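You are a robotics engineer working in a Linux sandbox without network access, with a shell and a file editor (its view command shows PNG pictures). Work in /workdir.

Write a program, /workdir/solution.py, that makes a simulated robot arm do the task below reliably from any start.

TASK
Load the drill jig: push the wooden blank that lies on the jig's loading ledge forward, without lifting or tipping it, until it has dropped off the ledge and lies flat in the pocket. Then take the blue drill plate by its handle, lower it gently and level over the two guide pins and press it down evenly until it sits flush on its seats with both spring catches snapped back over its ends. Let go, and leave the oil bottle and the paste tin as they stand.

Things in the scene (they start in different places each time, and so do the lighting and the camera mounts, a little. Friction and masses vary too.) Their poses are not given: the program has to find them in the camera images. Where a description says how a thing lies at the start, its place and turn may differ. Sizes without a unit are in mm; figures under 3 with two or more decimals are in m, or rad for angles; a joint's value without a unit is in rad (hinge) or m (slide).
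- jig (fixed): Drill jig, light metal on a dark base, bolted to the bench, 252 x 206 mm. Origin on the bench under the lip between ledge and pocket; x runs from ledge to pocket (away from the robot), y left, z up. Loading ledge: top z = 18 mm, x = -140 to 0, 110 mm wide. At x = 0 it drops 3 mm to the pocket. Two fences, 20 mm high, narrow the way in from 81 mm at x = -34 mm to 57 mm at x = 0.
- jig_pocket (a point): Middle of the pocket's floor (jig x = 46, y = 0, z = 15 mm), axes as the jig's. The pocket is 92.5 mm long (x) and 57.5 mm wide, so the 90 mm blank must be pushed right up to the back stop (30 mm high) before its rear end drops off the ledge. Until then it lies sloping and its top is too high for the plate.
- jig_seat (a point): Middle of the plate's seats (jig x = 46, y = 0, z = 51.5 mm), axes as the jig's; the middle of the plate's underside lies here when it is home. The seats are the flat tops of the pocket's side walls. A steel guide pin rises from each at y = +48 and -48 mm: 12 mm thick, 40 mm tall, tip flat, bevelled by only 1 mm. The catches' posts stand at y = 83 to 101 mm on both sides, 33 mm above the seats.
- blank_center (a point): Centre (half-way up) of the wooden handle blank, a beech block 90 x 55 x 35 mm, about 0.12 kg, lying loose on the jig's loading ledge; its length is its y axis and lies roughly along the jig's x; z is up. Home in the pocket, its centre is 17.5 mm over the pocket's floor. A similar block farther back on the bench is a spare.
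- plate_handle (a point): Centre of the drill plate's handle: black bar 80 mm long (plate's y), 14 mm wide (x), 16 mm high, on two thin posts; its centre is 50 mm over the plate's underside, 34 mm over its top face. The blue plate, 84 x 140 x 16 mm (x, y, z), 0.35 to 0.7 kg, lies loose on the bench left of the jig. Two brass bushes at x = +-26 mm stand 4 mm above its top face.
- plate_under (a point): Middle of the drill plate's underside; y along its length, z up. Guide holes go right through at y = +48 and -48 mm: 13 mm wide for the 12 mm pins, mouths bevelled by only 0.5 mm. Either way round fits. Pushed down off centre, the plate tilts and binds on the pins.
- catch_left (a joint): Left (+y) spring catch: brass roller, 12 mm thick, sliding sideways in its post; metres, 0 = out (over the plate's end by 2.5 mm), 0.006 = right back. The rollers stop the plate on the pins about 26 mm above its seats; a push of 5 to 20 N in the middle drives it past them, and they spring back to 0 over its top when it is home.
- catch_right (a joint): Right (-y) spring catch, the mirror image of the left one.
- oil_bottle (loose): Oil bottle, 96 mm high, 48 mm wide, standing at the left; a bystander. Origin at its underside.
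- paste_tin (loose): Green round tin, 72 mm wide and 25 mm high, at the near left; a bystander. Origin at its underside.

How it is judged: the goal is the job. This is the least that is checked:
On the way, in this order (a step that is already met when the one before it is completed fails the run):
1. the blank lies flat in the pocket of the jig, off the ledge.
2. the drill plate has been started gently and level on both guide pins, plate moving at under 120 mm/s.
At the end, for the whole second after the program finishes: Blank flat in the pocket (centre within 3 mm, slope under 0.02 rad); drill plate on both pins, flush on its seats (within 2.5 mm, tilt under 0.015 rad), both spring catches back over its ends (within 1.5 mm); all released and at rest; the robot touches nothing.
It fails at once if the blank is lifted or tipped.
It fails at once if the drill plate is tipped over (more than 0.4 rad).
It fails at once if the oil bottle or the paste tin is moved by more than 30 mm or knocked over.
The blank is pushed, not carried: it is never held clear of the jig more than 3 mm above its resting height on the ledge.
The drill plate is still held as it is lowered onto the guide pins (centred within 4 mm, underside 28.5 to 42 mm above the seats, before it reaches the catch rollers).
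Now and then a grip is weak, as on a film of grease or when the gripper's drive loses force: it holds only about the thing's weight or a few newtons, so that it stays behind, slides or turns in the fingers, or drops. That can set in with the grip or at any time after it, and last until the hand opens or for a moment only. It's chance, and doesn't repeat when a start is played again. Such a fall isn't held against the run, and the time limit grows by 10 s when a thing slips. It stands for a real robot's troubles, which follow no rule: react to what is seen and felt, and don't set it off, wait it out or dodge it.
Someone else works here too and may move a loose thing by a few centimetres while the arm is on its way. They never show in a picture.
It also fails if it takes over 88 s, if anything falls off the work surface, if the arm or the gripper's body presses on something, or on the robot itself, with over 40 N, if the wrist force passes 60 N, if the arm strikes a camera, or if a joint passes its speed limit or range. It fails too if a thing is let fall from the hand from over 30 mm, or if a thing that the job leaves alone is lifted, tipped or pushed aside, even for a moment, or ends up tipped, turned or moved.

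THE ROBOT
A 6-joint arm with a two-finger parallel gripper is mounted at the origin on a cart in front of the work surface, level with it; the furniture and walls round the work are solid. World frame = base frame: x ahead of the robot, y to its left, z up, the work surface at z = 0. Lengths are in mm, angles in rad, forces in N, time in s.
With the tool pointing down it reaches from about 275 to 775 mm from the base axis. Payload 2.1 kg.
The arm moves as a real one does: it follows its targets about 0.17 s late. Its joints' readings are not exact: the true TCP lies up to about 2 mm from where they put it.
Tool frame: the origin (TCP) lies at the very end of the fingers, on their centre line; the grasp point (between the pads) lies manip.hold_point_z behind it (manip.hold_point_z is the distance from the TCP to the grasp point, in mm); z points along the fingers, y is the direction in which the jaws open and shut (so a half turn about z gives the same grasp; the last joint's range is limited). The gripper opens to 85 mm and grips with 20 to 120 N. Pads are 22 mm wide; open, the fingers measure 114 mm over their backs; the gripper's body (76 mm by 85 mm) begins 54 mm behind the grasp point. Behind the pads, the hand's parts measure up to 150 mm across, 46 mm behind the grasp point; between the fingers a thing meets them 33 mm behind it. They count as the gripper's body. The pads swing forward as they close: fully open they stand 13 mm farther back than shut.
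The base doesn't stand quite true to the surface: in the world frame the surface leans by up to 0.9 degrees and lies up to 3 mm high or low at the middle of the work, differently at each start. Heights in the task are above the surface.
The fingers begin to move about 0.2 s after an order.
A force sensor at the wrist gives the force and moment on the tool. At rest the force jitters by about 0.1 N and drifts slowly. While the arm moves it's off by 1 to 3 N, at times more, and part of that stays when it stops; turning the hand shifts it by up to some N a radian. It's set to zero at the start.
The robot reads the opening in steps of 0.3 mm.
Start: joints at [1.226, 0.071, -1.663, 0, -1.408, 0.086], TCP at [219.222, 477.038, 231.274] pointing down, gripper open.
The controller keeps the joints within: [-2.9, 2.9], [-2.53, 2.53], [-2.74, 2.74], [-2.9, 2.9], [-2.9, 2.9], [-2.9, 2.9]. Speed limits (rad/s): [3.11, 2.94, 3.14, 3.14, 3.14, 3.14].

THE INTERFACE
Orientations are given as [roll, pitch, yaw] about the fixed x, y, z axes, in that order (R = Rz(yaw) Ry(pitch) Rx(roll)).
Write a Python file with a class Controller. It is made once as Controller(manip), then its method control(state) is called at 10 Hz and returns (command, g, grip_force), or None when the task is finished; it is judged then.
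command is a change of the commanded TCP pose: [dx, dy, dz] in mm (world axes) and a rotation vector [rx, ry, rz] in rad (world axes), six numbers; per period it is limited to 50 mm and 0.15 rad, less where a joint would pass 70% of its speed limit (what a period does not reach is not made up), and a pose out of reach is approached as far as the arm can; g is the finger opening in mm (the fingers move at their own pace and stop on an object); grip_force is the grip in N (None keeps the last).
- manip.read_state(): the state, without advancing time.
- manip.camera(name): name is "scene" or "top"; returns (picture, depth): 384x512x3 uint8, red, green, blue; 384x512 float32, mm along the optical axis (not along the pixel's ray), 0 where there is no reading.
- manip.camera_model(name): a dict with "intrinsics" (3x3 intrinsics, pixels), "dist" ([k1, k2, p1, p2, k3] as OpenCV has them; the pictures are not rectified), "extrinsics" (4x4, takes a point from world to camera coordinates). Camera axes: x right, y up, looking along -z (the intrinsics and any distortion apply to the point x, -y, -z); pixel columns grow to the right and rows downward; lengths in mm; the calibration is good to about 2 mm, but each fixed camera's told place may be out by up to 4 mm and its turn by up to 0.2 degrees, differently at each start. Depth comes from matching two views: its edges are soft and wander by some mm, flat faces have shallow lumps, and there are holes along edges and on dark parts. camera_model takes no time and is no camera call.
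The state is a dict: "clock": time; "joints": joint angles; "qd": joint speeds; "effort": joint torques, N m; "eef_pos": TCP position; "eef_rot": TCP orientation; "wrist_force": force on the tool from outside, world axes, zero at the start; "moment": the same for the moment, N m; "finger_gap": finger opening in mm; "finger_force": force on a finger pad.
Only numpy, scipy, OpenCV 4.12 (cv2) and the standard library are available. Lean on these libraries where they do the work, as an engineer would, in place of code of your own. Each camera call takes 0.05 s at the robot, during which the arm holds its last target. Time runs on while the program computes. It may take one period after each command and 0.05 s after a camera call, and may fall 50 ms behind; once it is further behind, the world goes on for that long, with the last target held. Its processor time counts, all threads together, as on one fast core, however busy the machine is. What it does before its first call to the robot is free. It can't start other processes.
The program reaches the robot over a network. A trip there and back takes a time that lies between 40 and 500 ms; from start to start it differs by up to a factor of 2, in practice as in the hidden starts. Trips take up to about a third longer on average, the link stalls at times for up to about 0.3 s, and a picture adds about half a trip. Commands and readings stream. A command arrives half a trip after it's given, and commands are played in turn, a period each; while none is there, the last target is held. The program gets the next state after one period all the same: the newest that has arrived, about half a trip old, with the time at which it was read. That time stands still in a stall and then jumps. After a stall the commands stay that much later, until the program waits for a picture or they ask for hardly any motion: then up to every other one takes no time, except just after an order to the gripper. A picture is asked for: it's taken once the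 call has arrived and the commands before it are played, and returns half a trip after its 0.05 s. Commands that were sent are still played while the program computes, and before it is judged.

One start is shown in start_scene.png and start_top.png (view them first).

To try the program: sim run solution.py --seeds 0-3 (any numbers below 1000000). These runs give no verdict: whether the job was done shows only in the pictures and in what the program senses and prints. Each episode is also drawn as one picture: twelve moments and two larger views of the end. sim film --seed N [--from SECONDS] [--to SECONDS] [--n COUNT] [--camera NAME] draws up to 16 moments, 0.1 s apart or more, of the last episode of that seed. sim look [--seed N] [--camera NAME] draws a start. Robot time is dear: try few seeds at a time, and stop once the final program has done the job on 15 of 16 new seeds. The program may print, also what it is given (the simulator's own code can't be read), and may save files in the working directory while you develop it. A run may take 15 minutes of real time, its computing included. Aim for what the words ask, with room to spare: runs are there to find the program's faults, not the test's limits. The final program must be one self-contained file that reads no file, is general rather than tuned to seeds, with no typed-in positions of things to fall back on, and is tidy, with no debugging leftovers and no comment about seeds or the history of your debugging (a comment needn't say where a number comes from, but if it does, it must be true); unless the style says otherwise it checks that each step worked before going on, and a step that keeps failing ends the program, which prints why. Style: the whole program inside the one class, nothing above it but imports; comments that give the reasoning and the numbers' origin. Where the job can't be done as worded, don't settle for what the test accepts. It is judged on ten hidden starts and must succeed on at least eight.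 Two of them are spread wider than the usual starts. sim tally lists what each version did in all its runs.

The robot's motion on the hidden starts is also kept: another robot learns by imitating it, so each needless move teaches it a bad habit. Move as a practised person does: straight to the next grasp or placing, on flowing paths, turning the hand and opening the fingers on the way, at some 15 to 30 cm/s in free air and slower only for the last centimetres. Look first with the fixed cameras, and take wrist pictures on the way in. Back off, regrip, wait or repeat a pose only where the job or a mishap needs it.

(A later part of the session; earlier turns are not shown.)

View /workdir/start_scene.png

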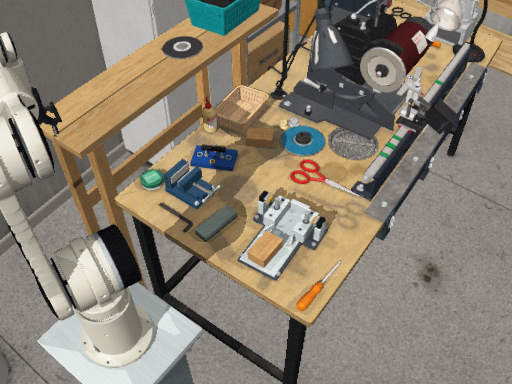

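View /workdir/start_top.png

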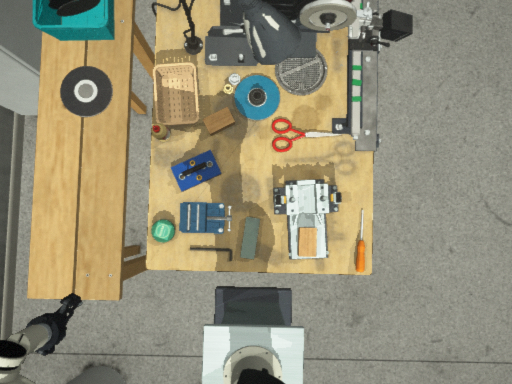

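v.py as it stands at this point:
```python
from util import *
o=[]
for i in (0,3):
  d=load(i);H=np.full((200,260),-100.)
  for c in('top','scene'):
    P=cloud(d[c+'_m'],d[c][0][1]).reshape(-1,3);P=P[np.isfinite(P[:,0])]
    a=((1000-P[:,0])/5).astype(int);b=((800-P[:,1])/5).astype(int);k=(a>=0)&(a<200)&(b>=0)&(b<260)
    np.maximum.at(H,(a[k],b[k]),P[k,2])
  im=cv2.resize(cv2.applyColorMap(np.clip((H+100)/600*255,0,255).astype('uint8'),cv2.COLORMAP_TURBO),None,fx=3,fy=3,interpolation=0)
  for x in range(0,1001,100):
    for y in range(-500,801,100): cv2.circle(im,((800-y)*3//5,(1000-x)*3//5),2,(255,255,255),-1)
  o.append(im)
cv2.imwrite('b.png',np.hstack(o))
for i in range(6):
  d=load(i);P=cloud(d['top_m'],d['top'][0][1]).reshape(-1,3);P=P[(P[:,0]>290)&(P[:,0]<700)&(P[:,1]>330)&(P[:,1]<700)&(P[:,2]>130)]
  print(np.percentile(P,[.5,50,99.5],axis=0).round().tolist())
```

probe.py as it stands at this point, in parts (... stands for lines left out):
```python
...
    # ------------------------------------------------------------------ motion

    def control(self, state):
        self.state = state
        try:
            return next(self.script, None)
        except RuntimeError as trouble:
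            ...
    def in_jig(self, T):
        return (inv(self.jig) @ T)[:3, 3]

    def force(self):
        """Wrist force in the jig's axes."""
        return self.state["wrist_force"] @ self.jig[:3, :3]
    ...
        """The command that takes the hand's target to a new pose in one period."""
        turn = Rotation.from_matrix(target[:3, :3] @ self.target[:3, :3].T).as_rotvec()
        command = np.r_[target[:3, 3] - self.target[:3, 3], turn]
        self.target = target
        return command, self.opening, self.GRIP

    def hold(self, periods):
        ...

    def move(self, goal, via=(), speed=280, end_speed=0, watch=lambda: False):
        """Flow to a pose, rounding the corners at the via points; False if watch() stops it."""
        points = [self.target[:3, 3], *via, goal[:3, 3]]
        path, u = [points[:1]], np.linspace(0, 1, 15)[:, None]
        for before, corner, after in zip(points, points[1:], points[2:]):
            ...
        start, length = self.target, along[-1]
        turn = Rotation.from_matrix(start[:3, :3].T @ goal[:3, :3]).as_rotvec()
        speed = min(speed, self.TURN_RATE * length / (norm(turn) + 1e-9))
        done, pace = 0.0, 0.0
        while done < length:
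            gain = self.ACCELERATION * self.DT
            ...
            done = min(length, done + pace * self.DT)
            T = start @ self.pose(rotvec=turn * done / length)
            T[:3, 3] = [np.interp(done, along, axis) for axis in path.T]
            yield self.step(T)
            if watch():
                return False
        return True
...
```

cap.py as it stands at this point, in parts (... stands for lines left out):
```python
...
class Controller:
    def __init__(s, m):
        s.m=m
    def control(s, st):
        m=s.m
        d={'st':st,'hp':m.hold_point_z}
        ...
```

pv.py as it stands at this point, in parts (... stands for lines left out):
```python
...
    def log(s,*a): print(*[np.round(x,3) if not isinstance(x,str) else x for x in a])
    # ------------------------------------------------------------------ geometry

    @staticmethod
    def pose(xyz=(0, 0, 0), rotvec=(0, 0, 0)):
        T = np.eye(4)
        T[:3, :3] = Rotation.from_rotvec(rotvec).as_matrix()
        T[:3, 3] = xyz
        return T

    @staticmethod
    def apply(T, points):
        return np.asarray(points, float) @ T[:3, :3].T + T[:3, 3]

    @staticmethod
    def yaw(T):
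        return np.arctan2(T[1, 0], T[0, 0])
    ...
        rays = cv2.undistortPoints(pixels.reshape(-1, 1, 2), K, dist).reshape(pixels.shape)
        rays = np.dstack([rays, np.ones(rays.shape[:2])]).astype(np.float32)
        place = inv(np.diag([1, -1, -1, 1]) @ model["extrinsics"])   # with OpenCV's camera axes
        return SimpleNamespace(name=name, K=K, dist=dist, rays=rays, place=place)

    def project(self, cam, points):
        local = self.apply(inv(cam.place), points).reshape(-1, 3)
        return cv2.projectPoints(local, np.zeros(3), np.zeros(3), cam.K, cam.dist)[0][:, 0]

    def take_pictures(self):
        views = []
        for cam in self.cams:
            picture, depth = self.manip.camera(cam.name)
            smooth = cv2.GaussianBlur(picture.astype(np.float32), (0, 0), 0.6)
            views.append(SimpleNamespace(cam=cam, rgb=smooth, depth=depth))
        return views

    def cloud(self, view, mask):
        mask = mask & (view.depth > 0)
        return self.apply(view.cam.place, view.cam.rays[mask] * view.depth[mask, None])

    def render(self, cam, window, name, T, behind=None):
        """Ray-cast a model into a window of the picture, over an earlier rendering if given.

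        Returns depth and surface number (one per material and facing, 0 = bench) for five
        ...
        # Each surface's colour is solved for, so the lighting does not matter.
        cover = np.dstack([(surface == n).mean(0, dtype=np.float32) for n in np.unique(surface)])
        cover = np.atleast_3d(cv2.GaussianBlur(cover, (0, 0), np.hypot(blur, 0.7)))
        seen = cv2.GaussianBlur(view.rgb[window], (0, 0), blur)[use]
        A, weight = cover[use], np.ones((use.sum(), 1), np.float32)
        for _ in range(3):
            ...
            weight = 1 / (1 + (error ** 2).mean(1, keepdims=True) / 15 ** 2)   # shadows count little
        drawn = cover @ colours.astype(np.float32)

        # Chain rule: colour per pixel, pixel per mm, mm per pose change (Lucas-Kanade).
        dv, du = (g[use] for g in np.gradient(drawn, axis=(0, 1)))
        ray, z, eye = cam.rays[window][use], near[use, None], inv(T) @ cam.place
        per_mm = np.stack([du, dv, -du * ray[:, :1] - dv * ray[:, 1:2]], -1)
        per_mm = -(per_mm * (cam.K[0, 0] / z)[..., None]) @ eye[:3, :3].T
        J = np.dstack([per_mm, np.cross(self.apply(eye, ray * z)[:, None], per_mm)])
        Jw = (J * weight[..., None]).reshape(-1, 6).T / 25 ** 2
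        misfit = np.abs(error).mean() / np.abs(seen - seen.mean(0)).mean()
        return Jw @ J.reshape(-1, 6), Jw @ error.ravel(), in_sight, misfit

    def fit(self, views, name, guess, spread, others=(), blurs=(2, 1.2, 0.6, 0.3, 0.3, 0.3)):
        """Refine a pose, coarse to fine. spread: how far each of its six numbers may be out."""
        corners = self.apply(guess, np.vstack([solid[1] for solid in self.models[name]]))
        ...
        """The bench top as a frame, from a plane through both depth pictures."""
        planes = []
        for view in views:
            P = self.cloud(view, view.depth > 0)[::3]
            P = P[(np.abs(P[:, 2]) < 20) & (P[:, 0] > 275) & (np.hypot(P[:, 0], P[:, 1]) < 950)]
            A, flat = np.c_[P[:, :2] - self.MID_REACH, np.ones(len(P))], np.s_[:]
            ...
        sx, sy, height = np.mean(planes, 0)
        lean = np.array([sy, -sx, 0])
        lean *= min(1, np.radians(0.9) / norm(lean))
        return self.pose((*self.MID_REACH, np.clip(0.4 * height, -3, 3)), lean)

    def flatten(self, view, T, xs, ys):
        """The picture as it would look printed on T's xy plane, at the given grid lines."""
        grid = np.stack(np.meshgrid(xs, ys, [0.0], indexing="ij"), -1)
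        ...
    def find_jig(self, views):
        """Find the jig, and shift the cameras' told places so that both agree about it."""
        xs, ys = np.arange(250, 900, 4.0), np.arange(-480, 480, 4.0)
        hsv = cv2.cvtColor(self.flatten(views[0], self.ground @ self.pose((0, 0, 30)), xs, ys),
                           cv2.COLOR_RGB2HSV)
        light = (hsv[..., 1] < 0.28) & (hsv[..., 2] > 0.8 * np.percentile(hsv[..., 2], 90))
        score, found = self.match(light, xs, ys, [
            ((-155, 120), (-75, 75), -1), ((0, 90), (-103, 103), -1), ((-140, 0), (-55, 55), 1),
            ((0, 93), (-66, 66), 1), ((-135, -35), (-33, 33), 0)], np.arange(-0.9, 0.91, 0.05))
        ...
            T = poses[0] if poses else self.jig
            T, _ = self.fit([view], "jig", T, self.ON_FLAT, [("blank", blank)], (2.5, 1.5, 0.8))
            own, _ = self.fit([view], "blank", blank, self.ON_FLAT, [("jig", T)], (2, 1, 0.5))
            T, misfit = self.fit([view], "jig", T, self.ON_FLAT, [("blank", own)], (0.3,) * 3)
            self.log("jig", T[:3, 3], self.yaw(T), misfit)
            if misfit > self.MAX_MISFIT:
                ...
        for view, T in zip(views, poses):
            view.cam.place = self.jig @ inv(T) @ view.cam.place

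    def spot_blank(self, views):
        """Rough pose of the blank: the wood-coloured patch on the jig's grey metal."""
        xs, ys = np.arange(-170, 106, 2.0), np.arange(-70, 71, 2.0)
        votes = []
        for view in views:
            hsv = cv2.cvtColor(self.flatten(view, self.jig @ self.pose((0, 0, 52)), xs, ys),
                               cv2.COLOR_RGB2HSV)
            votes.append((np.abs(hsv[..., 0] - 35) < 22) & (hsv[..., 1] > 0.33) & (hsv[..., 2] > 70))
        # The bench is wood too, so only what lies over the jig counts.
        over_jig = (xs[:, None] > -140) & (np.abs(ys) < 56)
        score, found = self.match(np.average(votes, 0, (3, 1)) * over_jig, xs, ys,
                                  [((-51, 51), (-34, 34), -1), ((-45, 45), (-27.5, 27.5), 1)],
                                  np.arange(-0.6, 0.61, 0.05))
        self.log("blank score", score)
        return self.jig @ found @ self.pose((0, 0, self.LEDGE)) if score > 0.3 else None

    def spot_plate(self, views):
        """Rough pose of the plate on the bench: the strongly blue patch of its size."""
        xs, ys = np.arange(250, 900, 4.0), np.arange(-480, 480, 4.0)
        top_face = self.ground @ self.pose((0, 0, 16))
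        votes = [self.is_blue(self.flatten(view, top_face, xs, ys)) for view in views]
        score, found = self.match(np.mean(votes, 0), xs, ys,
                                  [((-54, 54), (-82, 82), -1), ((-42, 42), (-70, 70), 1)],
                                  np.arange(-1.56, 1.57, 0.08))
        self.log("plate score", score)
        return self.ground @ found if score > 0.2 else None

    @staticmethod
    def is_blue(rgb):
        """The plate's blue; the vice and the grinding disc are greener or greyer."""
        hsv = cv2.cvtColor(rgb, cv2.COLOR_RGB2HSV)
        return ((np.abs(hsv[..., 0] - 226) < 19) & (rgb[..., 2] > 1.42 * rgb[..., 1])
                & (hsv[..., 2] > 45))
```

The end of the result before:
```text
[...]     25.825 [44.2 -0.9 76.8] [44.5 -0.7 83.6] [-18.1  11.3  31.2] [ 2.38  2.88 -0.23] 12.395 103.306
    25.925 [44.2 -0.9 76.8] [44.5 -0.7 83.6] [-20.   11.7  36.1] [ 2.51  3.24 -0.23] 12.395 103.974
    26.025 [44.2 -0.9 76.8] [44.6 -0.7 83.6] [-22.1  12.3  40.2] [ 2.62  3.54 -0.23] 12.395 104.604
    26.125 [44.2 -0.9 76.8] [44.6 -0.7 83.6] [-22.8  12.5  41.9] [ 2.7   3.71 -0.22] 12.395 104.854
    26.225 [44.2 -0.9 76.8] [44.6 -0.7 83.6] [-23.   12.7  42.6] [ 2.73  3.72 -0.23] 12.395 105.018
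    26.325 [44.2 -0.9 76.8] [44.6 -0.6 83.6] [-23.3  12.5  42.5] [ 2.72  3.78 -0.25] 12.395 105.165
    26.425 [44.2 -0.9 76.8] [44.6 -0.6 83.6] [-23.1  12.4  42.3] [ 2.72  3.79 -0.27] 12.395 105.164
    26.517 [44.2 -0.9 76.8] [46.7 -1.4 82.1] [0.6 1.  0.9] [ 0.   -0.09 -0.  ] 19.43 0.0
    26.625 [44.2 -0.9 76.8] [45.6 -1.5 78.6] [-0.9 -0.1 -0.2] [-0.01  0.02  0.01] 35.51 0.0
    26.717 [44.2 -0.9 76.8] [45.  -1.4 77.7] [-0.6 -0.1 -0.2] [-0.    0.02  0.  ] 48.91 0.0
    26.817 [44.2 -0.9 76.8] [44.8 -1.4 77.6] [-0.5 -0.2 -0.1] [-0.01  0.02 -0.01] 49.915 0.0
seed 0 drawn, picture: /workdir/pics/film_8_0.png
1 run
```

```bash
cd /workdir; cat > v.py <<'E'
from probe import *; import pickle
pics,jig,g=pickle.load(open('data/probe.pkl','rb'));c=C()
cols=[]
for (v,st),p in zip(pics[1:],[(-60,0,50),(39,379,30),(46,0,100),(46,0,70)]):
  col=[]
  for w in v:
    u,vv=c.project(w.cam,c.apply(jig,p))[0].astype(int);win=np.s_[vv-45:vv+45,u-45:u+45]
    col.append(w.rgb[win][...,::-1].astype('uint8'))
    col.append(cv2.applyColorMap(np.clip((w.depth[win]-np.median(w.depth[win]))*.8+160,0,255).astype('uint8'),cv2.COLORMAP_TURBO)*(w.depth[win]>0)[...,None].astype('uint8'))
  cols.append(np.vstack(col))
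cv2.imwrite('b.png',cv2.resize(np.hstack(cols),None,fx=4.5,fy=4.5,interpolation=cv2.INTER_CUBIC))
E
python3 v.py
```

View /workdir/b.png

View /workdir/pics/film_8_0.png

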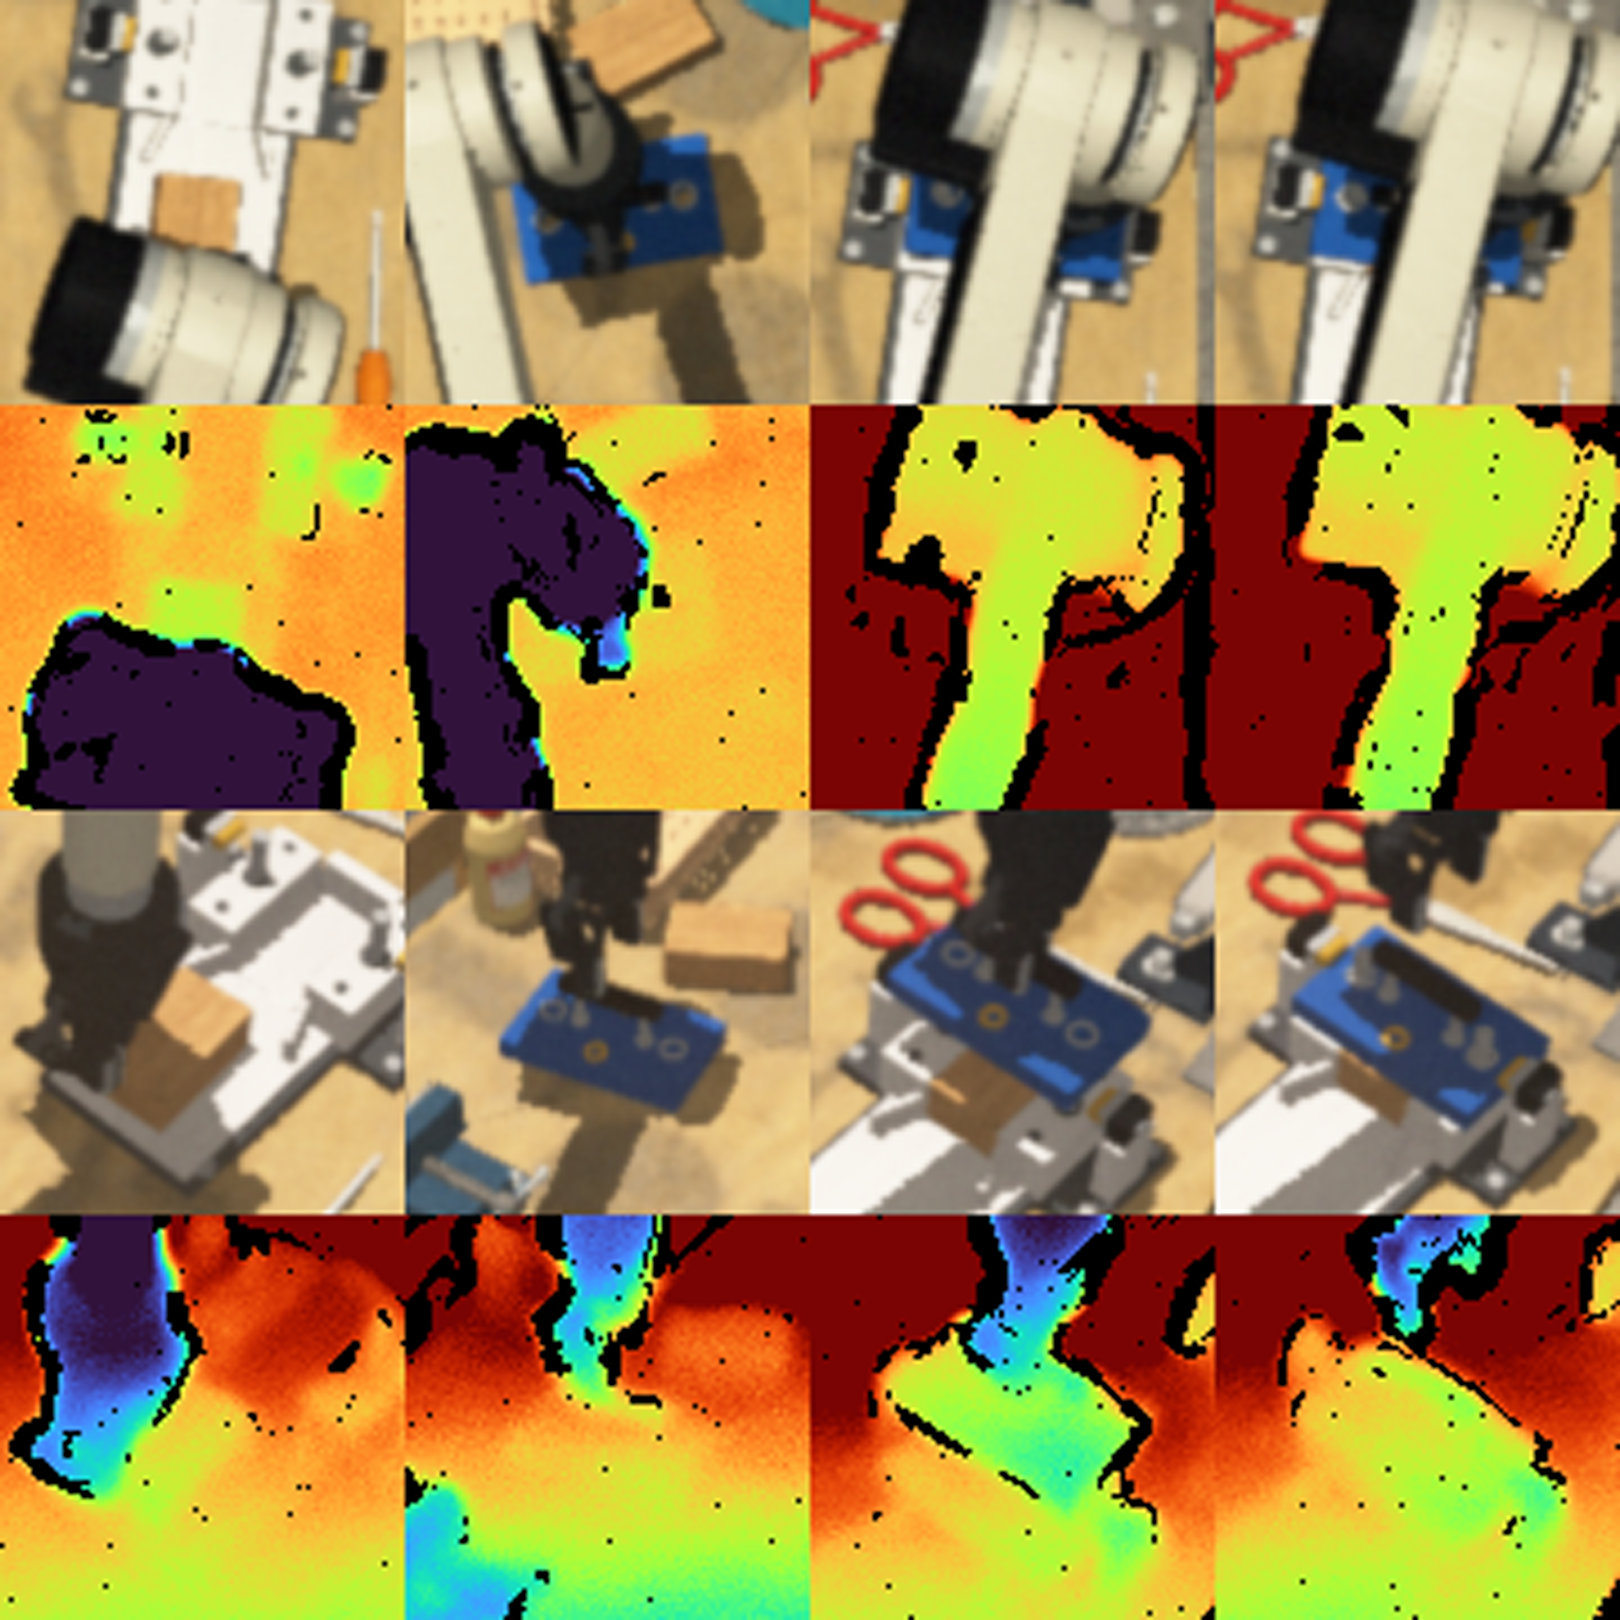

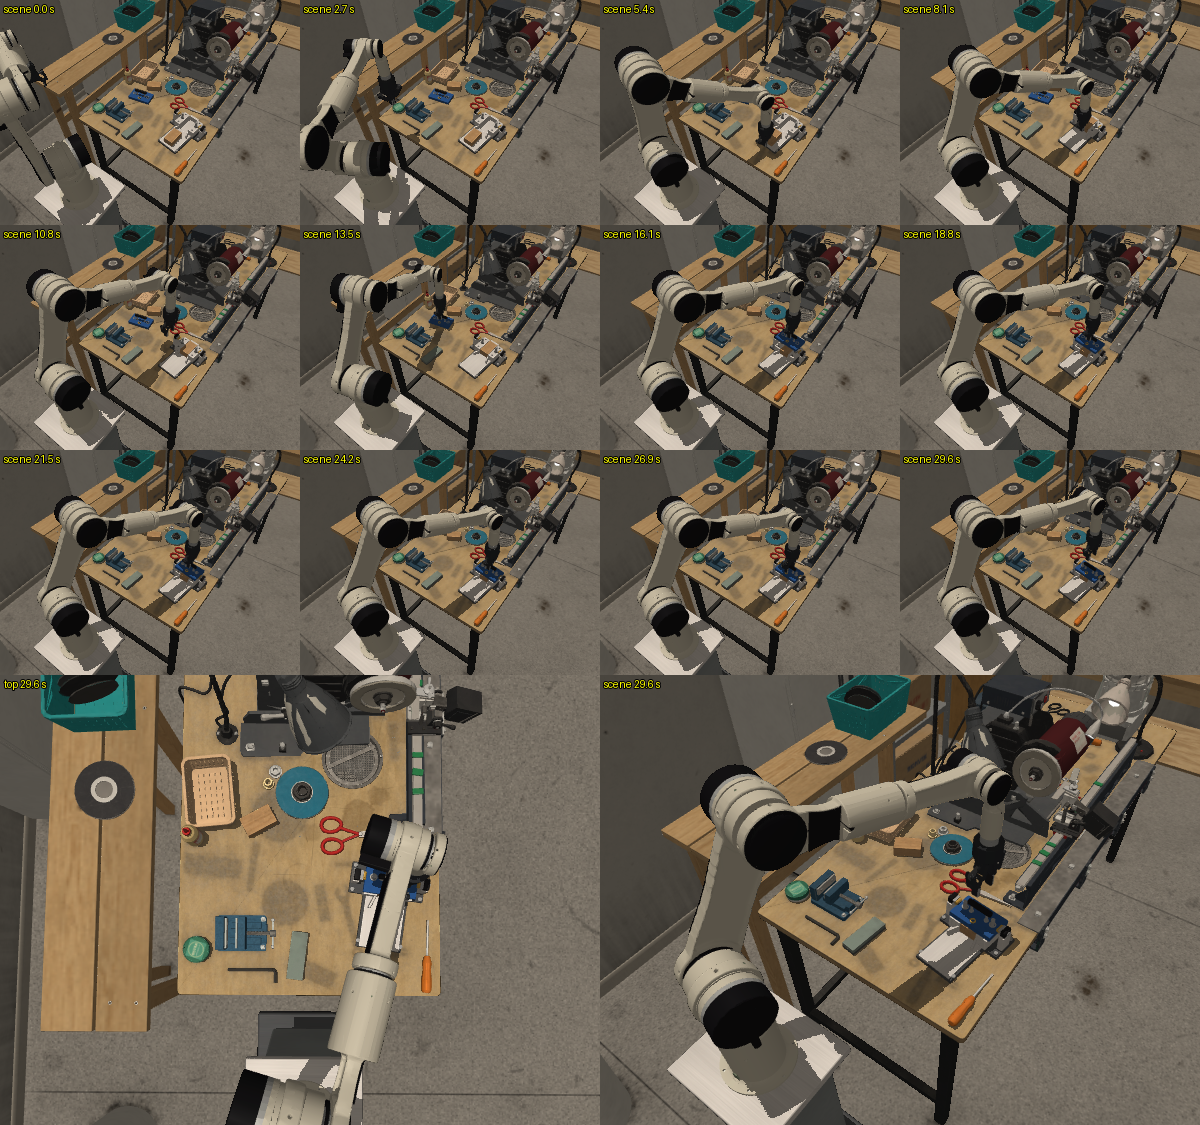

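```bash
cd /workdir; cat > head.txt <<'E'
from itertools import product
from types import SimpleNamespace

import cv2
import numpy as np
from numpy.linalg import inv, norm
from scipy.ndimage import binary_dilation
from scipy.spatial import ConvexHull
from scipy.spatial.transform import Rotation


class Controller:
    """Loads the drill jig: pushes the blank home, then fits the drill plate on its pins.

    The holes catch the pins only within 2 mm (0.5 clearance + 1.5 of bevels), while a pixel is
    3 mm and a camera may be out by several mm. So poses are fitted to a fraction of a pixel by
    comparing renderings with the pictures, the held plate is measured against the jig in the
    same cameras, and every contact is ended by feel. Units are mm, rad, N and s; poses are
    4x4 matrices. The job is a generator that yields one command a period.
    """

    # From the task: places in the jig's frame.
    LEDGE = 18.0
    POCKET = np.array([46.0, 0.0, 15.0])
    SEAT = np.array([46.0, 0.0, 51.5])
    PIN_TIP = 51.5 + 40
    BLANK_REAR_HOME = 92.5 - 90

    # The hand.
    TOOL_AXES = np.array([[0, 1, 0], [1, 0, 0], [0, 0, -1.0]])   # tool frame to hand frame
    FINGER = (114 - 85) / 2   # a finger's thickness
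    GRIP = 100                # firm, so that one pin touching first does not turn the plate
    HANDLE_GAP = 50           # 18 mm free on each side of the handle
    PUSH_HEIGHT = LEDGE + 13  # fingertips below the blank's middle and well clear of the ledge
    OVER_BLANK = LEDGE + 35 + 17
    OVER_HANDLE = 58 + 16     # above the plate's underside
    CARRY = PIN_TIP + 28      # clears the pins even if the handle slides 27 mm, to the fingertips

    # Motion.
    DT = 0.1
    ACCELERATION = 600
    TURN_RATE = 1.0
    TRIES = 4

    # Vision. Spreads are (x, y, z, roll, pitch, yaw) in the thing's own frame.
    FAR = 5000.0
    MID_REACH = (525.0, 0.0)
    MAX_MISFIT = 0.6
    ON_FLAT = (20, 20, 1e-3, 1e-5, 1e-5, 0.3)
    ANYHOW = (20, 20, 20, 0.3, 0.3, 0.3)

    def __init__(self, manip):
        cv2.setNumThreads(1)   # all threads' time counts
        self.manip = manip
        self.models, self.surfaces = self.build_models(), {}
        self.cams = [self.open_camera(name) for name in ("top", "scene")]
        self.grasp = self.pose((0, 0, 50 - manip.hold_point_z))   # hand in the plate's frame
        self.opening = 85
        self.state = self.target = self.ground = self.jig = None
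        self.script = self.job()

    def control(self, state):
        self.state = state
        try:
            return next(self.script, None)
        except RuntimeError as trouble:
            print("Stopped:", trouble)
            return None

    # ------------------------------------------------------------------ the job

    def job(self):
        self.target = self.hand()
        views = self.take_pictures()
        self.ground = self.find_bench(views)
        self.find_jig(views)
        blank, plate = self.find_blank(views), self.pick_out_plate(views)

        # A shelf as high as the fingertips stands right beside the start: arc over its corner.
        start = self.target[:3, 3]
        via = [start + (0, -15, 55), start + (50, -200, 55)]
        for _ in range(self.TRIES):
            via = yield from self.load_blank(blank, via)
            views = yield from self.look_from_over(plate, via)
            blank = self.find_blank(views)
            self.log("blank after", self.in_jig(blank))
            if norm((self.in_jig(blank) - self.POCKET)[:2]) < 3.5:
                break
            print("The blank is not home: pushing again.")
            via = [self.overhead(self.target)]
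        else:
            raise RuntimeError("the blank will not go into the pocket")

        for _ in range(self.TRIES):
            plate = yield from self.take_plate(plate, views)
            held = self.on_pins(plate) or (yield from self.bring_to_pins(plate))
            pressed = held and (yield from self.press_home())
            views = yield from self.let_go()
            plate = self.find_plate(views)
            self.log("plate after", self.in_jig(plate), self.tilt(inv(self.jig) @ plate))
            # The catches close only in the last few mm, so a plate that took the whole press
            # and is seen at the seats' height is latched.
            if pressed and self.on_pins(plate) and self.in_jig(plate)[2] < self.SEAT[2] + 4:
                print("Done: the blank is in the pocket and the plate is on its seats.")
                return
            print("The plate is not home: taking it again.")
            views = yield from self.look_from_over(plate)
        raise RuntimeError("the plate will not go home")

    def load_blank(self, blank, via):
        """Push the blank to the back stop with the back of a shut finger; returns the way out.

        The finger's flat 22 mm back squares the blank, and leaves the hand turned as the
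        handle needs it.
        """
        for _ in range(self.TRIES + 1):
            # 14 mm behind the blank, twice the cameras' error, in line with its centre.
            x, y, _ = self.in_jig(blank) - (45 + self.FINGER + 14, 0, 0)
            hover = self.at_jig(x, y, self.OVER_BLANK)
            yield from self.move(hover, via + [self.apply(hover, (0, 0, 45))] if via else [],
                                 opening=0)
            via, expected = [], blank
            blank = self.find_blank(self.take_pictures())
            self.log("blank", self.in_jig(expected), self.in_jig(blank), self.yaw(inv(self.jig) @ blank))
            if norm((blank - expected)[:2, 3]) > 5:
                print("The blank has moved.")
            elif abs(self.in_jig(blank @ self.pose((45, 0, 0)))[1]) > 11.5:
                # The fences gather in its nose only from (81 - 55) / 2 = 13 mm off the middle.
                blank = yield from self.centre_blank(blank)
                via = [self.apply(self.target, (0, 0, 70))]
            else:
                break
        else:
            raise RuntimeError("the blank cannot be lined up with the pocket")

        x, y, _ = self.in_jig(blank) - (45 + self.FINGER, 0, 0)
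        z, home, rest = self.PUSH_HEIGHT, self.BLANK_REAR_HOME - self.FINGER, self.force()

        def blocked():
            return norm(self.force() - rest) > 8   # the blank slides with about 1 N

        # Join the jig's centre line as the nose enters the pocket, and slow down 8 mm short.
        if ((yield from self.move(self.at_jig(x - 5, y, z), [self.apply(self.jig, (x - 14, y, z))],
                                  speed=120, end_speed=50, watch=blocked))
                and (yield from self.move(self.at_jig(home - 8, 0, z),
                                          [self.apply(self.jig, (max(home - 85, x), 0, z))],
                                          speed=55, end_speed=10, watch=blocked))):
            while rest[0] - self.force()[0] < 5 and self.in_jig(self.hand())[0] < home + 12:
                # At about 7 N/mm (measured), a lead of 3 mm keeps the push near 20 N.
                sent, felt = self.in_jig(self.target)[0], self.in_jig(self.hand())[0]
                yield self.step(self.at_jig(max(sent, min(sent + 1, felt + 3)), 0, z))
            error = self.in_jig(self.hand())[0] - home
            self.log("stop", error, self.force() - rest)
            if abs(error) < 10:
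                # The stop tells where the jig really is along x, better than the cameras can.
                shift = self.pose(error * self.jig[:3, 0])
                self.jig = shift @ self.jig
                for cam in self.cams:
                    cam.place = shift @ cam.place

        # Back away while rising, so that the finger does not drag the blank's end up.
        clear = self.hand() @ self.pose((-10, 0, 0))
        return [clear[:3, 3], self.overhead(clear)]

    def centre_blank(self, blank):
        """Push a stray blank sideways to the middle of the ledge; returns where it should be."""
        x, y, _ = self.in_jig(blank)
        nose = self.in_jig(blank @ self.pose((45, 0, 0)))[1]
        side, z, rest = np.sign(nose), self.PUSH_HEIGHT, self.force()
        touch = side * (55 + 22) / 2   # half the blank and half a pad
        # Touch ahead of the centre if the nose is farther out, but stay behind the fences.
        x_touch = min(x + np.clip(side * (nose - y), -10, 10), -34 - self.FINGER - 8)
        beside = self.at_jig(x_touch, y + touch + side * 16, z)
        if (yield from self.move(beside, [self.apply(beside, (0, 0, 65))], speed=150,
                                 watch=lambda: norm(self.force() - rest) > 8)):
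            end = side * min(0, side * y - 5)
            yield from self.move(self.at_jig(x_touch, end + touch, z), speed=30,
                                 watch=lambda: norm(self.force() - rest) > 8)
            yield from self.move(self.target @ self.pose((0, side * 8, 0)), end_speed=50)
        return self.at_jig(x, 0, self.LEDGE)

    def look_from_over(self, plate, via=None):
        """Go to just above the handle, opening on the way, and take pictures there."""
        hover = plate @ self.pose((0, 0, self.OVER_HANDLE))
        if via is None and norm((hover - self.target)[:2, 3]) > 60:
            via = [self.overhead(self.target)]
        yield from self.move(hover, via + [self.overhead(hover)] if via else [],
                             opening=self.HANDLE_GAP)
        return self.take_pictures()

    def take_plate(self, expected, views):
        """Grip the handle where the latest pictures show it; returns the plate's pose."""
        for _ in range(self.TRIES):
            plate = self.find_plate(views)
            change = inv(expected) @ plate
            self.log("plate", self.in_jig(plate), change[:3, 3], self.yaw(change), self.tilt(change))
            if norm(change[:3, 3]) > 12 or abs(self.yaw(change)) > 0.15:
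                print("The plate has moved.")
                views = yield from self.look_from_over(plate)
            else:
                rest = self.force()
                if (yield from self.move(plate @ self.grasp, [self.apply(plate, (0, 0, 62))], speed=120,
                                         watch=lambda: norm(self.force() - rest) > 10)):
                    self.opening = 0
                    yield from self.hold_until(lambda: self.state["finger_gap"] < 17)
                    yield self.step(self.target)
                    if self.holding():
                        return plate
                print("The fingers missed the handle.")
                views = yield from self.let_go()
            expected = plate
        raise RuntimeError("the plate's handle cannot be gripped")

    def bring_to_pins(self, plate):
        """Carry the plate over the pins and start it on them; False if it was lost or put back."""
        hover = self.at_jig(*self.SEAT[:2], self.CARRY) @ self.grasp
        x, y, z = self.in_jig(self.target)
        lifted = self.apply(self.jig, (x, y, max(z + 45, self.in_jig(hover)[2])))
        if not (yield from self.move(hover, [lifted], watch=lambda: not self.holding())):
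            print("The plate slipped out of the fingers.")
            yield from self.brake()
            return False
        for _ in range(self.TRIES - 1):
            yield self.step(self.target)   # the arm lags; the pictures must show it arrived
            views = self.take_pictures()
            if self.holding():
                in_hand = self.measure_in_hand(views)
                if (yield from self.start_on_pins(in_hand)):
                    return True
            if not self.holding():
                print("The plate slipped out of the fingers.")
                return False
            print("The holes missed the pins: measuring again.")
            yield from self.move(self.at_jig(*self.SEAT[:2], self.CARRY) @ inv(in_hand), speed=100)
        # Perhaps the grip is at fault: put the plate back where it lay, for a fresh one.
        yield from self.move(plate @ self.pose((0, 0, 20)) @ inv(in_hand), [lifted])
        yield from self.hold_until(lambda: norm((self.hand() - self.target)[:3, 3]) < 2)
        hanging = self.force()[2]
        yield from self.move(self.target @ self.pose((0, 0, -40)), speed=10,
                             watch=lambda: self.force()[2] > hanging + 3)
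        return False

    def start_on_pins(self, in_hand):
        """Lower the plate until both pins are in; if it lands on their tips, feel for the holes."""
        to_hand, hanging = inv(in_hand), self.force()
        yield from self.move(self.at_jig(*self.SEAT[:2], self.PIN_TIP + 4) @ to_hand, speed=45,
                             end_speed=7, watch=lambda: self.force()[2] > hanging[2] + 5)
        aim = self.in_jig(self.target @ in_hand)
        centre, angle, stuck, stuck_at = None, 0.0, 0, np.inf
        for _ in range(150):
            if not self.holding():
                break
            felt, load = self.in_jig(self.hand() @ in_hand), self.force() - hanging
            if load[2] < 2.5:   # less than the lightest plate's weight: it hangs free
                if felt[2] < min(self.PIN_TIP - 4, stuck_at - 2.5):
                    self.log("on pins", aim, angle)
                    return True
                if stuck > 5:   # the target has run on past the place where the plate gave way
                    aim[:2] = felt[:2]
                stuck = 0
                aim[:2] += self.give_way(load)
                aim[2] = min(aim[2], max(aim[2] - 0.7, felt[2] - 2.5))
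            else:
                if stuck == 0:
                    aim[2] = max(aim[2], felt[2] - 1.3)
                elif stuck > 3:   # lean on the pins with about 6 N
                    aim[2] += np.clip(0.025 * (load[2] - 6), -0.2, 0.3)
                stuck, stuck_at = stuck + 1, felt[2]
                if stuck <= 5:    # first let the bevels steer
                    aim[:2] += self.give_way(load)
                else:
                    # A spiral at 7 mm/s whose turns are 2.2 mm apart cannot miss a 4 mm mouth.
                    centre = aim[:2].copy() if centre is None else centre
                    radius = 1 + 2.2 * angle / (2 * np.pi)
                    if radius > 5.5:
                        break
                    way = centre + radius * np.array([np.sin(angle), np.cos(angle)]) - aim[:2]
                    aim[:2] += way * min(1, 0.8 / (norm(way) + 1e-9))
                    angle += 0.7 / radius
            yield self.step(self.at_jig(*aim) @ to_hand)
        return False

    def press_home(self):
        """Press straight down past the catches until the seats stop the plate."""
        aim, hanging = self.in_jig(self.target), np.array([0, 0, self.force()[2]])
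        lead, heights = 3.4, []
        for _ in range(150):
            if not self.holding():
                break
            height, load = self.in_jig(self.hand())[2], self.force() - hanging
            heights.append(height)
            if len(heights) > 4 and heights[-3] - height < 0.25 and self.fresh:
                # The catches yield to 20 N at most, so only the seats stand 24 N; if it is
                # plainly too high for that, the pins are rubbing and it gets a little more.
                seated = height - self.grasp[2, 3] < self.SEAT[2] + 6
                if load[2] > (24 if seated else 33):
                    self.log("pressed", aim, height - self.grasp[2, 3], load)
                    return True
                lead = min(lead + 0.3, 7.5)
            elif load[2] < 10:
                lead = 3.4
            # The force is the target's lead times the arm's stiffness, about 7 N/mm, so
            # capping the lead caps the force however late the readings come.
            aim[:2] += self.give_way(load)
            aim[2] = max(aim[2] - 1.5, height - lead)
            target = self.target.copy()
            target[:3, 3] = self.apply(self.jig, aim)
            yield self.step(target)
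        return False

    def let_go(self):
        """Ease off, open, rise clear of the handle and take pictures."""
        self.opening = self.HANDLE_GAP
        if norm(self.force()) > 10:
            yield self.step(self.hand())
        yield from self.hold_until(lambda: self.state["finger_gap"] > 20)
        yield from self.move(self.target @ self.pose((0, 0, 70)))
        return self.take_pictures()

    def on_pins(self, plate):
        seen = inv(self.jig) @ plate
        return (norm(seen[:2, 3] - self.SEAT[:2]) < 4 and abs(seen[1, 0]) < 0.06
                and seen[2, 3] < self.PIN_TIP - 5)

    def holding(self):
        return 9 < self.state["finger_gap"] < 20   # the handle is 14 mm wide

    @staticmethod
    def give_way(load):
        """A sideways step with the pins' push; small enough to be stable 0.4 s late."""
        beyond_noise = load[:2] - np.clip(load[:2], -1, 1)
        return np.clip(0.03 * beyond_noise, -0.2, 0.2)

E
python3 - <<'E'
def rep(s,a,b):
    assert s.count(a)==1,a
    return s.replace(a,b)
h=open('head.txt').read();v=open('vis.txt').read();m=open('mot.txt').read()
h=rep(h,"        self.state = state\n","        self.fresh = self.state is None or state[\"clock\"] > self.state[\"clock\"]   # not in a stall\n        self.state = state\n")
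h=rep(h,"        self.opening = 85\n","        self.opening, self.velocity, self.fresh = 85, np.zeros(3), True\n")
m=m[1:m.index("    def control")]+m[m.index("    def hand"):]
m=rep(m,"    def force(self)",'''    def at_jig(self, x, y, z):
        return self.jig @ self.pose((x, y, z))

    def overhead(self, T):
        """The point above a pose from which the empty hand clears pins, vice and bottle."""
        x, y, z = self.in_jig(T)
        return self.apply(self.jig, (x, y, max(z, self.PIN_TIP + 35)))

    def force(self)''')
m=rep(m,"        self.target = target\n","        self.target, self.velocity = target, command[:3] / self.DT\n")
m=m[:m.index("    def hold")]+'''    def hold_until(self, ready):
        """Stand still until ready() holds, for two seconds at most."""
        for _ in range(20):
            if ready():
                return
            yield self.step(self.target)

    def brake(self):
        run_out = self.velocity * norm(self.velocity) / (2 * self.ACCELERATION)
        yield from self.move(self.pose(run_out / 2) @ self.target)

    def move(self, goal, via=(), speed=280, end_speed=0, opening=None, watch=lambda: False):
        """Flow to a pose, rounding the corners at the via points; False if watch() stops it.

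        The fingers are set to the opening a third of the way along, out in the open.
        """
'''+m[m.index("        points = [self"):]
m=rep(m,"done, pace = 0.0, 0.0","done, pace = 0.0, norm(self.velocity)")
m=rep(m,"            yield self.step(T)\n","            if opening is not None and done > length / 3:\n                self.opening = opening\n            yield self.step(T)\n")
v=v[:v.index("    def take_pictures")]+'''    def take_pictures(self):
        views = []
        for cam in self.cams:
            picture, depth = self.manip.camera(cam.name)
            points = cv2.transform(cam.rays * depth[..., None], cam.place[:3])
            if cam.balance is None:   # white balance on the grey floor, far below the bench
                grey = np.median(picture[(depth > 0) & (points[..., 2] < -400)][::7], axis=0)
                cam.balance = (grey.mean() / grey).astype(np.float32)
            rgb = cv2.GaussianBlur(picture * cam.balance, (0, 0), 0.6)
            views.append(SimpleNamespace(cam=cam, rgb=rgb, depth=depth, points=points))
        self.state, self.velocity = self.manip.read_state(), np.zeros(3)
        return views

'''+v[v.index("    def render"):]
v=rep(v,"rays=rays, place=place)","rays=rays, place=place,\n                               balance=None, other_blue=np.zeros(rays.shape[:2], bool))")
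v=rep(v,"        free = ~","        hidden |= (measured == 0) & binary_dilation(hidden, iterations=3)\n        free = ~")
v=v[:v.index("        seen = cv2.Gauss")]+'''        picture = cv2.GaussianBlur(view.rgb[window], (0, 0), blur)
        if name != "jig":   # a coloured thing is told from shadows by hue, not by brightness
            picture = 1.5 * (picture - self.LUM * picture.mean(2, keepdims=True))
        seen, A, weight = picture[use], cover[use], np.ones((use.sum(), 1), np.float32)
        for _ in range(3):
            Aw = (A * weight).T
            colours = np.linalg.solve(Aw @ A + 0.05 * np.eye(len(Aw), dtype=np.float32),
                                      Aw @ seen + 0.05 * seen.mean(0))
            weight = self.trust(seen - A @ colours)
        colours = np.broadcast_to(colours, cover.shape + (3,))
        if blur < 1:
            # Once close, let each colour follow the nearby pixels that show that surface
            # alone: otherwise a shadow pulls the edges beside it out of place.
            error = picture - np.einsum("vun,vunc->vuc", cover, colours)
            pure = np.maximum(cover, 0.1) ** self.PW * free[..., None]
            total, *sums = (np.atleast_3d(cv2.GaussianBlur(pure * e, (0, 0), self.SG))
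                            for e in (1, *np.dsplit(error, 3)))
            colours = colours + np.stack(sums, -1) / (total[..., None] + self.EPS)
        colours = colours[use]
        drawn, dv, du = (np.einsum("pn,pnc->pc", layer[use], colours)
                         for layer in (cover, *np.gradient(cover, axis=(0, 1))))
        error = seen - drawn

'''+v[v.index("        # Chain rule"):]
v=rep(v,"        dv, du = (g[use] for g in np.gradient(drawn, axis=(0, 1)))\n","")
v=rep(v,"(J * weight[..., None])","(J * self.trust(error)[..., None])")
v=rep(v,"    def fit(",'''    @staticmethod
    def trust(error):
        """Cauchy weights: pixels that are far off in colour show something not modelled."""
        return 1 / (1 + (error ** 2).mean(1, keepdims=True) / 15 ** 2)

    def fit(''')
v=rep(v,"blurs=(2, 1.2, 0.6, 0.3, 0.3, 0.3)","blurs=(2, 1.2, 0.6) + (0.3,) * 5")
v=rep(v,"self.cloud(view, view.depth > 0)[::3]","view.points[view.depth > 0][::3]")
v=rep(v,"        return self.pose((*self.MID_REACH, np.clip(0.4 * height, -3, 3)), lean)","        middle = np.array([*self.MID_REACH, 0])\n        return self.pose(middle + (0, 0, np.clip(0.4 * height, -3, 3)), lean) @ self.pose(-middle)")
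v=v[:v.index("    def flatten")]+'''    def flatten(self, view, mask, T, xs, ys):
        """A mask of the picture as it would look printed on T's xy plane, on a grid."""
        grid = np.stack(np.meshgrid(xs, ys, [0.0], indexing="ij"), -1)
        uv = self.project(view.cam, self.apply(T, grid)).reshape(len(xs), len(ys), 2)
        return cv2.remap(mask.astype(np.float32), uv.astype(np.float32), None, cv2.INTER_LINEAR)

'''+v[v.index("    def match"):]
v=rep(v,'''        hsv = cv2.cvtColor(self.flatten(views[0], self.ground @ self.pose((0, 0, 30)), xs, ys),
                           cv2.COLOR_RGB2HSV)
        light = (hsv[..., 1] < 0.28) & (hsv[..., 2] > 0.8 * np.percentile(hsv[..., 2], 90))
''','''        _, saturation, value = cv2.split(cv2.cvtColor(views[0].rgb, cv2.COLOR_RGB2HSV))
        bench_value = np.median(value[np.abs(views[0].points[..., 2]) < 15])
        light = self.flatten(views[0], (saturation < 0.25) & (value > 0.8 * bench_value),
                             self.ground @ self.pose((0, 0, 30)), xs, ys)
''')
v=rep(v,"(0.3,) * 3)","(0.3,) * 4)")
v=v[:v.index("    def spot_blank")]+'''    def spot_blank(self, views):
        """Rough pose of the blank: the wood-coloured patch on the jig's grey metal."""
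        xs, ys = np.arange(-170, 106, 2.0), np.arange(-70, 71, 2.0)
        votes = []
        for view in views:
            hue, saturation, value = cv2.split(cv2.cvtColor(view.rgb, cv2.COLOR_RGB2HSV))
            wood = (np.abs(hue - 35) < 22) & (saturation > 0.3) & (value > 70)
            hidden = (view.depth == 0) | (view.points[..., 2] > self.OVER_BLANK + 5)
            votes.append(self.flatten(view, np.where(hidden, 0.4, wood),
                                      self.at_jig(0, 0, self.LEDGE + 35), xs, ys))
        # The bench is wood too, so only what lies over the jig counts.
        over_jig = (xs[:, None] > -140) & (np.abs(ys) < 56)
        score, found = self.match(np.where(over_jig, np.average(votes, 0, (3, 1)), 0.4), xs, ys,
                                  [((-51, 51), (-34, 34), -1), ((-45, 45), (-27.5, 27.5), 1)],
                                  np.arange(-0.6, 0.61, 0.06))
        self.log("blank score", score)
        if score < 0.3:
            raise RuntimeError("there is no blank to be seen on the jig")
        floor = self.POCKET[2] if found[0, 3] > 40 else self.LEDGE
        return self.jig @ found @ self.pose((0, 0, floor))

    def find_blank(self, views):
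        return self.fit(views, "blank", self.spot_blank(views), self.ON_FLAT,
                        [("jig", self.jig)], (1.2, 0.6, 0.3, 0.3, 0.3))[0]

    @staticmethod
    def blue(view):
        """The pixels that may be the plate's, lit or in shadow."""
        hue, saturation, value = cv2.split(cv2.cvtColor(view.rgb, cv2.COLOR_RGB2HSV))
        return (np.abs(hue - 226) < 20) & (saturation > 0.4) & (value > 35) & ~view.cam.other_blue

    def match_plate(self, views, masks, top_face, xs, ys):
        """Rough pose of the plate, given the plane of its top face."""
        votes = [self.flatten(view, mask, top_face, xs, ys) for view, mask in zip(views, masks)]
        score, found = self.match(np.mean(votes, 0), xs, ys,
                                  [((-54, 54), (-82, 82), -1), ((-42, 42), (-70, 70), 1)],
                                  np.arange(-1.56, 1.57, 0.08))
        self.log("plate score", score)
        if score < 0.12:
            raise RuntimeError("the drill plate is not in sight")
        return top_face @ found @ self.pose((0, 0, -16))

    def pick_out_plate(self, views):
        """First sight of the plate. The vice is bluish too, but tall; it is ignored from now on."""
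        masks = [self.blue(view) * np.where(view.points[..., 2] < 35, 1, -1) * (view.depth > 0)
                 for view in views]
        plate = self.match_plate(views, masks, self.ground @ self.pose((0, 0, 16)),
                                 np.arange(275, 850, 5.0), np.arange(-400, 400, 5.0))
        for view in views:
            away = norm(view.points[..., :2] - plate[:2, 3], axis=2) > 95   # its corners are at 82
            view.cam.other_blue = binary_dilation(self.blue(view) & away & (view.depth > 0),
                                                  iterations=2)
        return plate

    def spot_plate(self, views):
        """Rough pose of the plate at any height and lean, from the densest clump of blue."""
        masks = [self.blue(view) for view in views]
        P = np.vstack([view.points[mask & (view.depth > 0)] for view, mask in zip(views, masks)])
        P = P[(np.abs(P[:, 2] - 100) < 115) & (norm(P[:, :2], axis=1) < 880)]
        if len(P) < 100:
            raise RuntimeError("the drill plate is not in sight")
        seeds = P[::15]
        middle = seeds[(norm(seeds[:, None] - P, axis=2) < 70).sum(1).argmax()]
        for _ in range(3):
            clump = P[norm(P - middle, axis=1) < 100]
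            middle = clump.mean(0)
        A, face = np.c_[clump[:, :2] - middle[:2], np.ones(len(clump))], np.s_[:]
        for keep in (90, 80, 70, 60, 60):   # shed the points on its sides and soft edges
            plane = np.linalg.lstsq(A[face], clump[face, 2], rcond=None)[0]
            off = np.abs(A @ plane - clump[:, 2])
            face = off < np.percentile(off, keep)
        top_face = self.pose((*middle[:2], plane[2]), np.arctan([plane[1], -plane[0], 0]))
        grid = np.arange(-130, 131, 3.0)
        return self.match_plate(views, masks, top_face, grid, grid)

    def loaded_jig(self):
        return [("jig", self.jig), ("blank", self.at_jig(*self.POCKET))]

    def find_plate(self, views):
        plate, misfit = self.fit(views, "plate", self.spot_plate(views), self.ANYHOW,
                                 self.loaded_jig())
        on_bench = inv(self.ground) @ plate
        self.log("free plate", on_bench[2, 3], self.tilt(on_bench), misfit)
        if misfit > self.MAX_MISFIT or self.tilt(on_bench) > 0.8:
            raise RuntimeError("the drill plate is not lying handle up")
        if on_bench[2, 3] < 4 and self.tilt(on_bench) < 0.07:   # flat, to within the fit's error
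            flat = self.ground @ self.pose((*on_bench[:2, 3], 0), (0, 0, self.yaw(on_bench)))
            plate, _ = self.fit(views, "plate", flat, self.ON_FLAT, self.loaded_jig(), (0.3,) * 3)
        return plate

    def measure_in_hand(self, views):
        """The plate's pose in the hand's frame.

        The jaws fix its x, pitch and yaw. Its y is always measured; its height and roll
        change only if it has slipped, and are otherwise known better than they can be seen.
        """
        hand, others = self.hand(), self.loaded_jig()
        rough = inv(hand) @ self.spot_plate(views)
        guess = hand @ self.pose((0, *rough[1:3, 3]), (-np.arcsin(rough[1, 2]), 0, 0))
        plate, misfit = self.fit(views, "plate", guess, (0.1, 20, 20, 0.3, 1e-4, 1e-4), others)
        seen = inv(hand) @ plate
        y, z, roll = seen[1, 3], seen[2, 3], -np.arcsin(seen[1, 2])
        self.log("in hand", rough[:3, 3], seen[:3, 3], roll, misfit)
        if abs(z + self.grasp[2, 3]) < 4 and abs(roll) < 0.03:
            plate, _ = self.fit(views, "plate", hand @ self.pose((0, y, z)),
                                (0.1, 5, 1, 1e-4, 1e-4, 1e-4), others, (0.3,) * 3)
            (_, y, z), roll = (inv(hand) @ plate)[:3, 3], 0
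            self.log("in hand", y, z)
        else:
            print("The plate has shifted in the fingers: allowing for it.")
        return self.pose((0, y, z), (roll, 0, 0))
'''
h=rep(h,"    FAR = 5","    LUM, PW, SG, EPS = 0.75, 8, 1.5, 0.01\n    FAR = 5")
open('work.py','w').write(h+m+"\n"+v)
E
cat > devtail.txt <<'E'

Base=Controller
import pickle
class Controller(Base):
    WIGGLE=False
    def __init__(s,m):
        np.set_printoptions(suppress=True,linewidth=200);s.tr=[];s.pics=[];s.extra={};s.phase=''
        super().__init__(m);s.id=int(abs(m.camera_model('top')['extrinsics'][0][3])*1000);print('id',s.id)
    def log(s,*a):
        if 'score' in a[0] and a[1]>.55: return
        print('%.1f'%s.state['clock'],*[np.round(np.float64(x),3 if np.ndim(x)==0 else 1) if not isinstance(x,str) else x for x in a])
    def take_pictures(s):
        v=super().take_pictures();s.pics.append(([(w.rgb,w.depth,w.cam.place,w.cam.other_blue) for w in v],s.state,s.jig,s.ground));return v
    def press_home(s):
        if s.WIGGLE:
            T=s.target;R=[]
            for ax in(0,1):
                for d in list(np.arange(0,2,.4))+list(np.arange(2,-2,-.4))+list(np.arange(-2,.1,.4))+[0,0]:
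                    yield s.step(T@s.pose(np.eye(3)[ax]*d));R.append((ax,s.in_jig(s.hand())[ax],(s.state['moment']@s.jig[:3,:3])[1-ax]))
            s.extra['wig']=np.array(R)
        return (yield from super().press_home())
    def control(s,st):
        r=super().control(st)
        g=s.script;n=[]
        while g is not None and hasattr(g,'gi_code'): n.append(g.gi_code.co_name);g=g.gi_yieldfrom
        if s.jig is not None: s.tr.append((st['clock'],s.in_jig(s.target),s.in_jig(s.hand()),s.force(),st['moment'],st['finger_gap'],st['finger_force'],'/'.join(n[1:])))
        if len(s.tr)%5==0 or r is None: pickle.dump(s.tr,open('/workdir/data/t%d.pkl'%s.id,'wb'))
        if r is None: pickle.dump((s.pics,s.extra),open('/workdir/data/r%d.pkl'%s.id,'wb'))
        return r
E
cat > tr.py <<'E'
import pickle,sys,numpy as np
np.set_printoptions(suppress=True,linewidth=200)
for t in pickle.load(open(f'data/t{sys.argv[1]}.pkl','rb'))[::int(sys.argv[4]) if len(sys.argv)>4 else 1]:
    if float(sys.argv[2])<=t[0]<=float(sys.argv[3]): print('%.1f'%t[0],t[1].round(1),t[2].round(1),t[3].round(1),t[4].round(2),round(t[5],1),round(t[6]),t[7][-22:])
E
cat work.py devtail.txt | sed 's/WIGGLE=False/WIGGLE=True/' > dev.py; sim run dev.py --seeds 1-2
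```

```text
seed 1: ran (29.11 s, 1.48 s of it while the program computed)
  peaks (forces smoothed over 0.04 s; joint_speed as a share of its limit): {'wrist_N': 30.92, 'joint_speed': 0.3}
  printed:
    id 4601
    0.3 jig [554.2 -87.4  -0.8] 0.135 0.155
    0.3 jig [559.5 -91.2  -0.8] 0.135 0.127
    4.3 blank [-87.7  -0.5  18. ] [-87.9  -0.1  18. ] -0.025
    8.8 stop 0.199 [-6.8  1.3  4.5]
    10.9 blank after [47.1  0.1 15. ]
    10.9 free plate -0.667 0.035 0.126
    10.9 plate [ 93.6 222.7   0. ] [-0.7 -0.7 -0. ] 0.01 0.0
    14.4 plate score 0.459
    14.4 in hand [ -8.9  -2.2 -33.8] [  0.1  -1.4 -31.9] -0.004 0.165
    14.4 in hand -0.921 -31.691
    17.1 on pins [46.   0.  85.6] 0.0
    26.2 pressed [45.   0.9 80.6] 53.313 [-9.   2.1 27. ]
    27.5 plate score 0.44
    27.5 free plate 48.805 0.117 0.214
    27.5 plate after [47.  -0.4 48.8] 0.117
    Done: the blank is in the pocket and the plate is on its seats.
seed 2: ran (35.04 s, 1.01 s of it while the program computed)
  peaks (forces smoothed over 0.04 s; joint_speed as a share of its limit): {'wrist_N': 31.27, 'joint_speed': 0.27}; upsets: ['plate was moved 19 mm at 9.7 s']
  printed:
    id 18126
    0.4 jig [ 566.1 -125.6   -0.9] -0.123 0.172
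    0.4 jig [ 560.8 -122.6   -0.9] -0.123 0.185
    4.1 blank [-85.5   3.2  18. ] [-85.8   3.7  18. ] -0.115
    8.6 stop -0.721 [-7.9 -1.7  4.3]
    10.8 blank after [47.  -0.1 15. ]
    10.8 free plate 0.13 0.048 0.157
    10.8 plate [ 83.7 231.    0. ] [ 16.5 -11.9  -0. ] -0.075 0.0
    The plate has moved.
    11.7 free plate -1.019 0.1 0.19
    11.7 plate [ 84.9 232.1  -1. ] [ 1.5  0.5 -1. ] 0.002 0.1
    15.1 plate score 0.425
    15.1 in hand [-17.3  -4.  -32.1] [  0.    1.1 -34.1] -0.039 0.187
    The plate has shifted in the fingers: allowing for it.
    22.4 on pins [47.7  1.9 84.8] 8.413
    32.0 pressed [47.  -0.7 81.8] 53.858 [-13.4  -1.9  27. ]
    33.6 plate score 0.431
    33.6 free plate 51.052 0.101 0.227
    33.6 plate after [46.5 -0.1 51.1] 0.101
    Done: the blank is in the pocket and the plate is on its seats.
seed 1 drawn, picture: /workdir/pics/film_10_1.png
seed 2 drawn, picture: /workdir/pics/film_10_2.png
2 run
```

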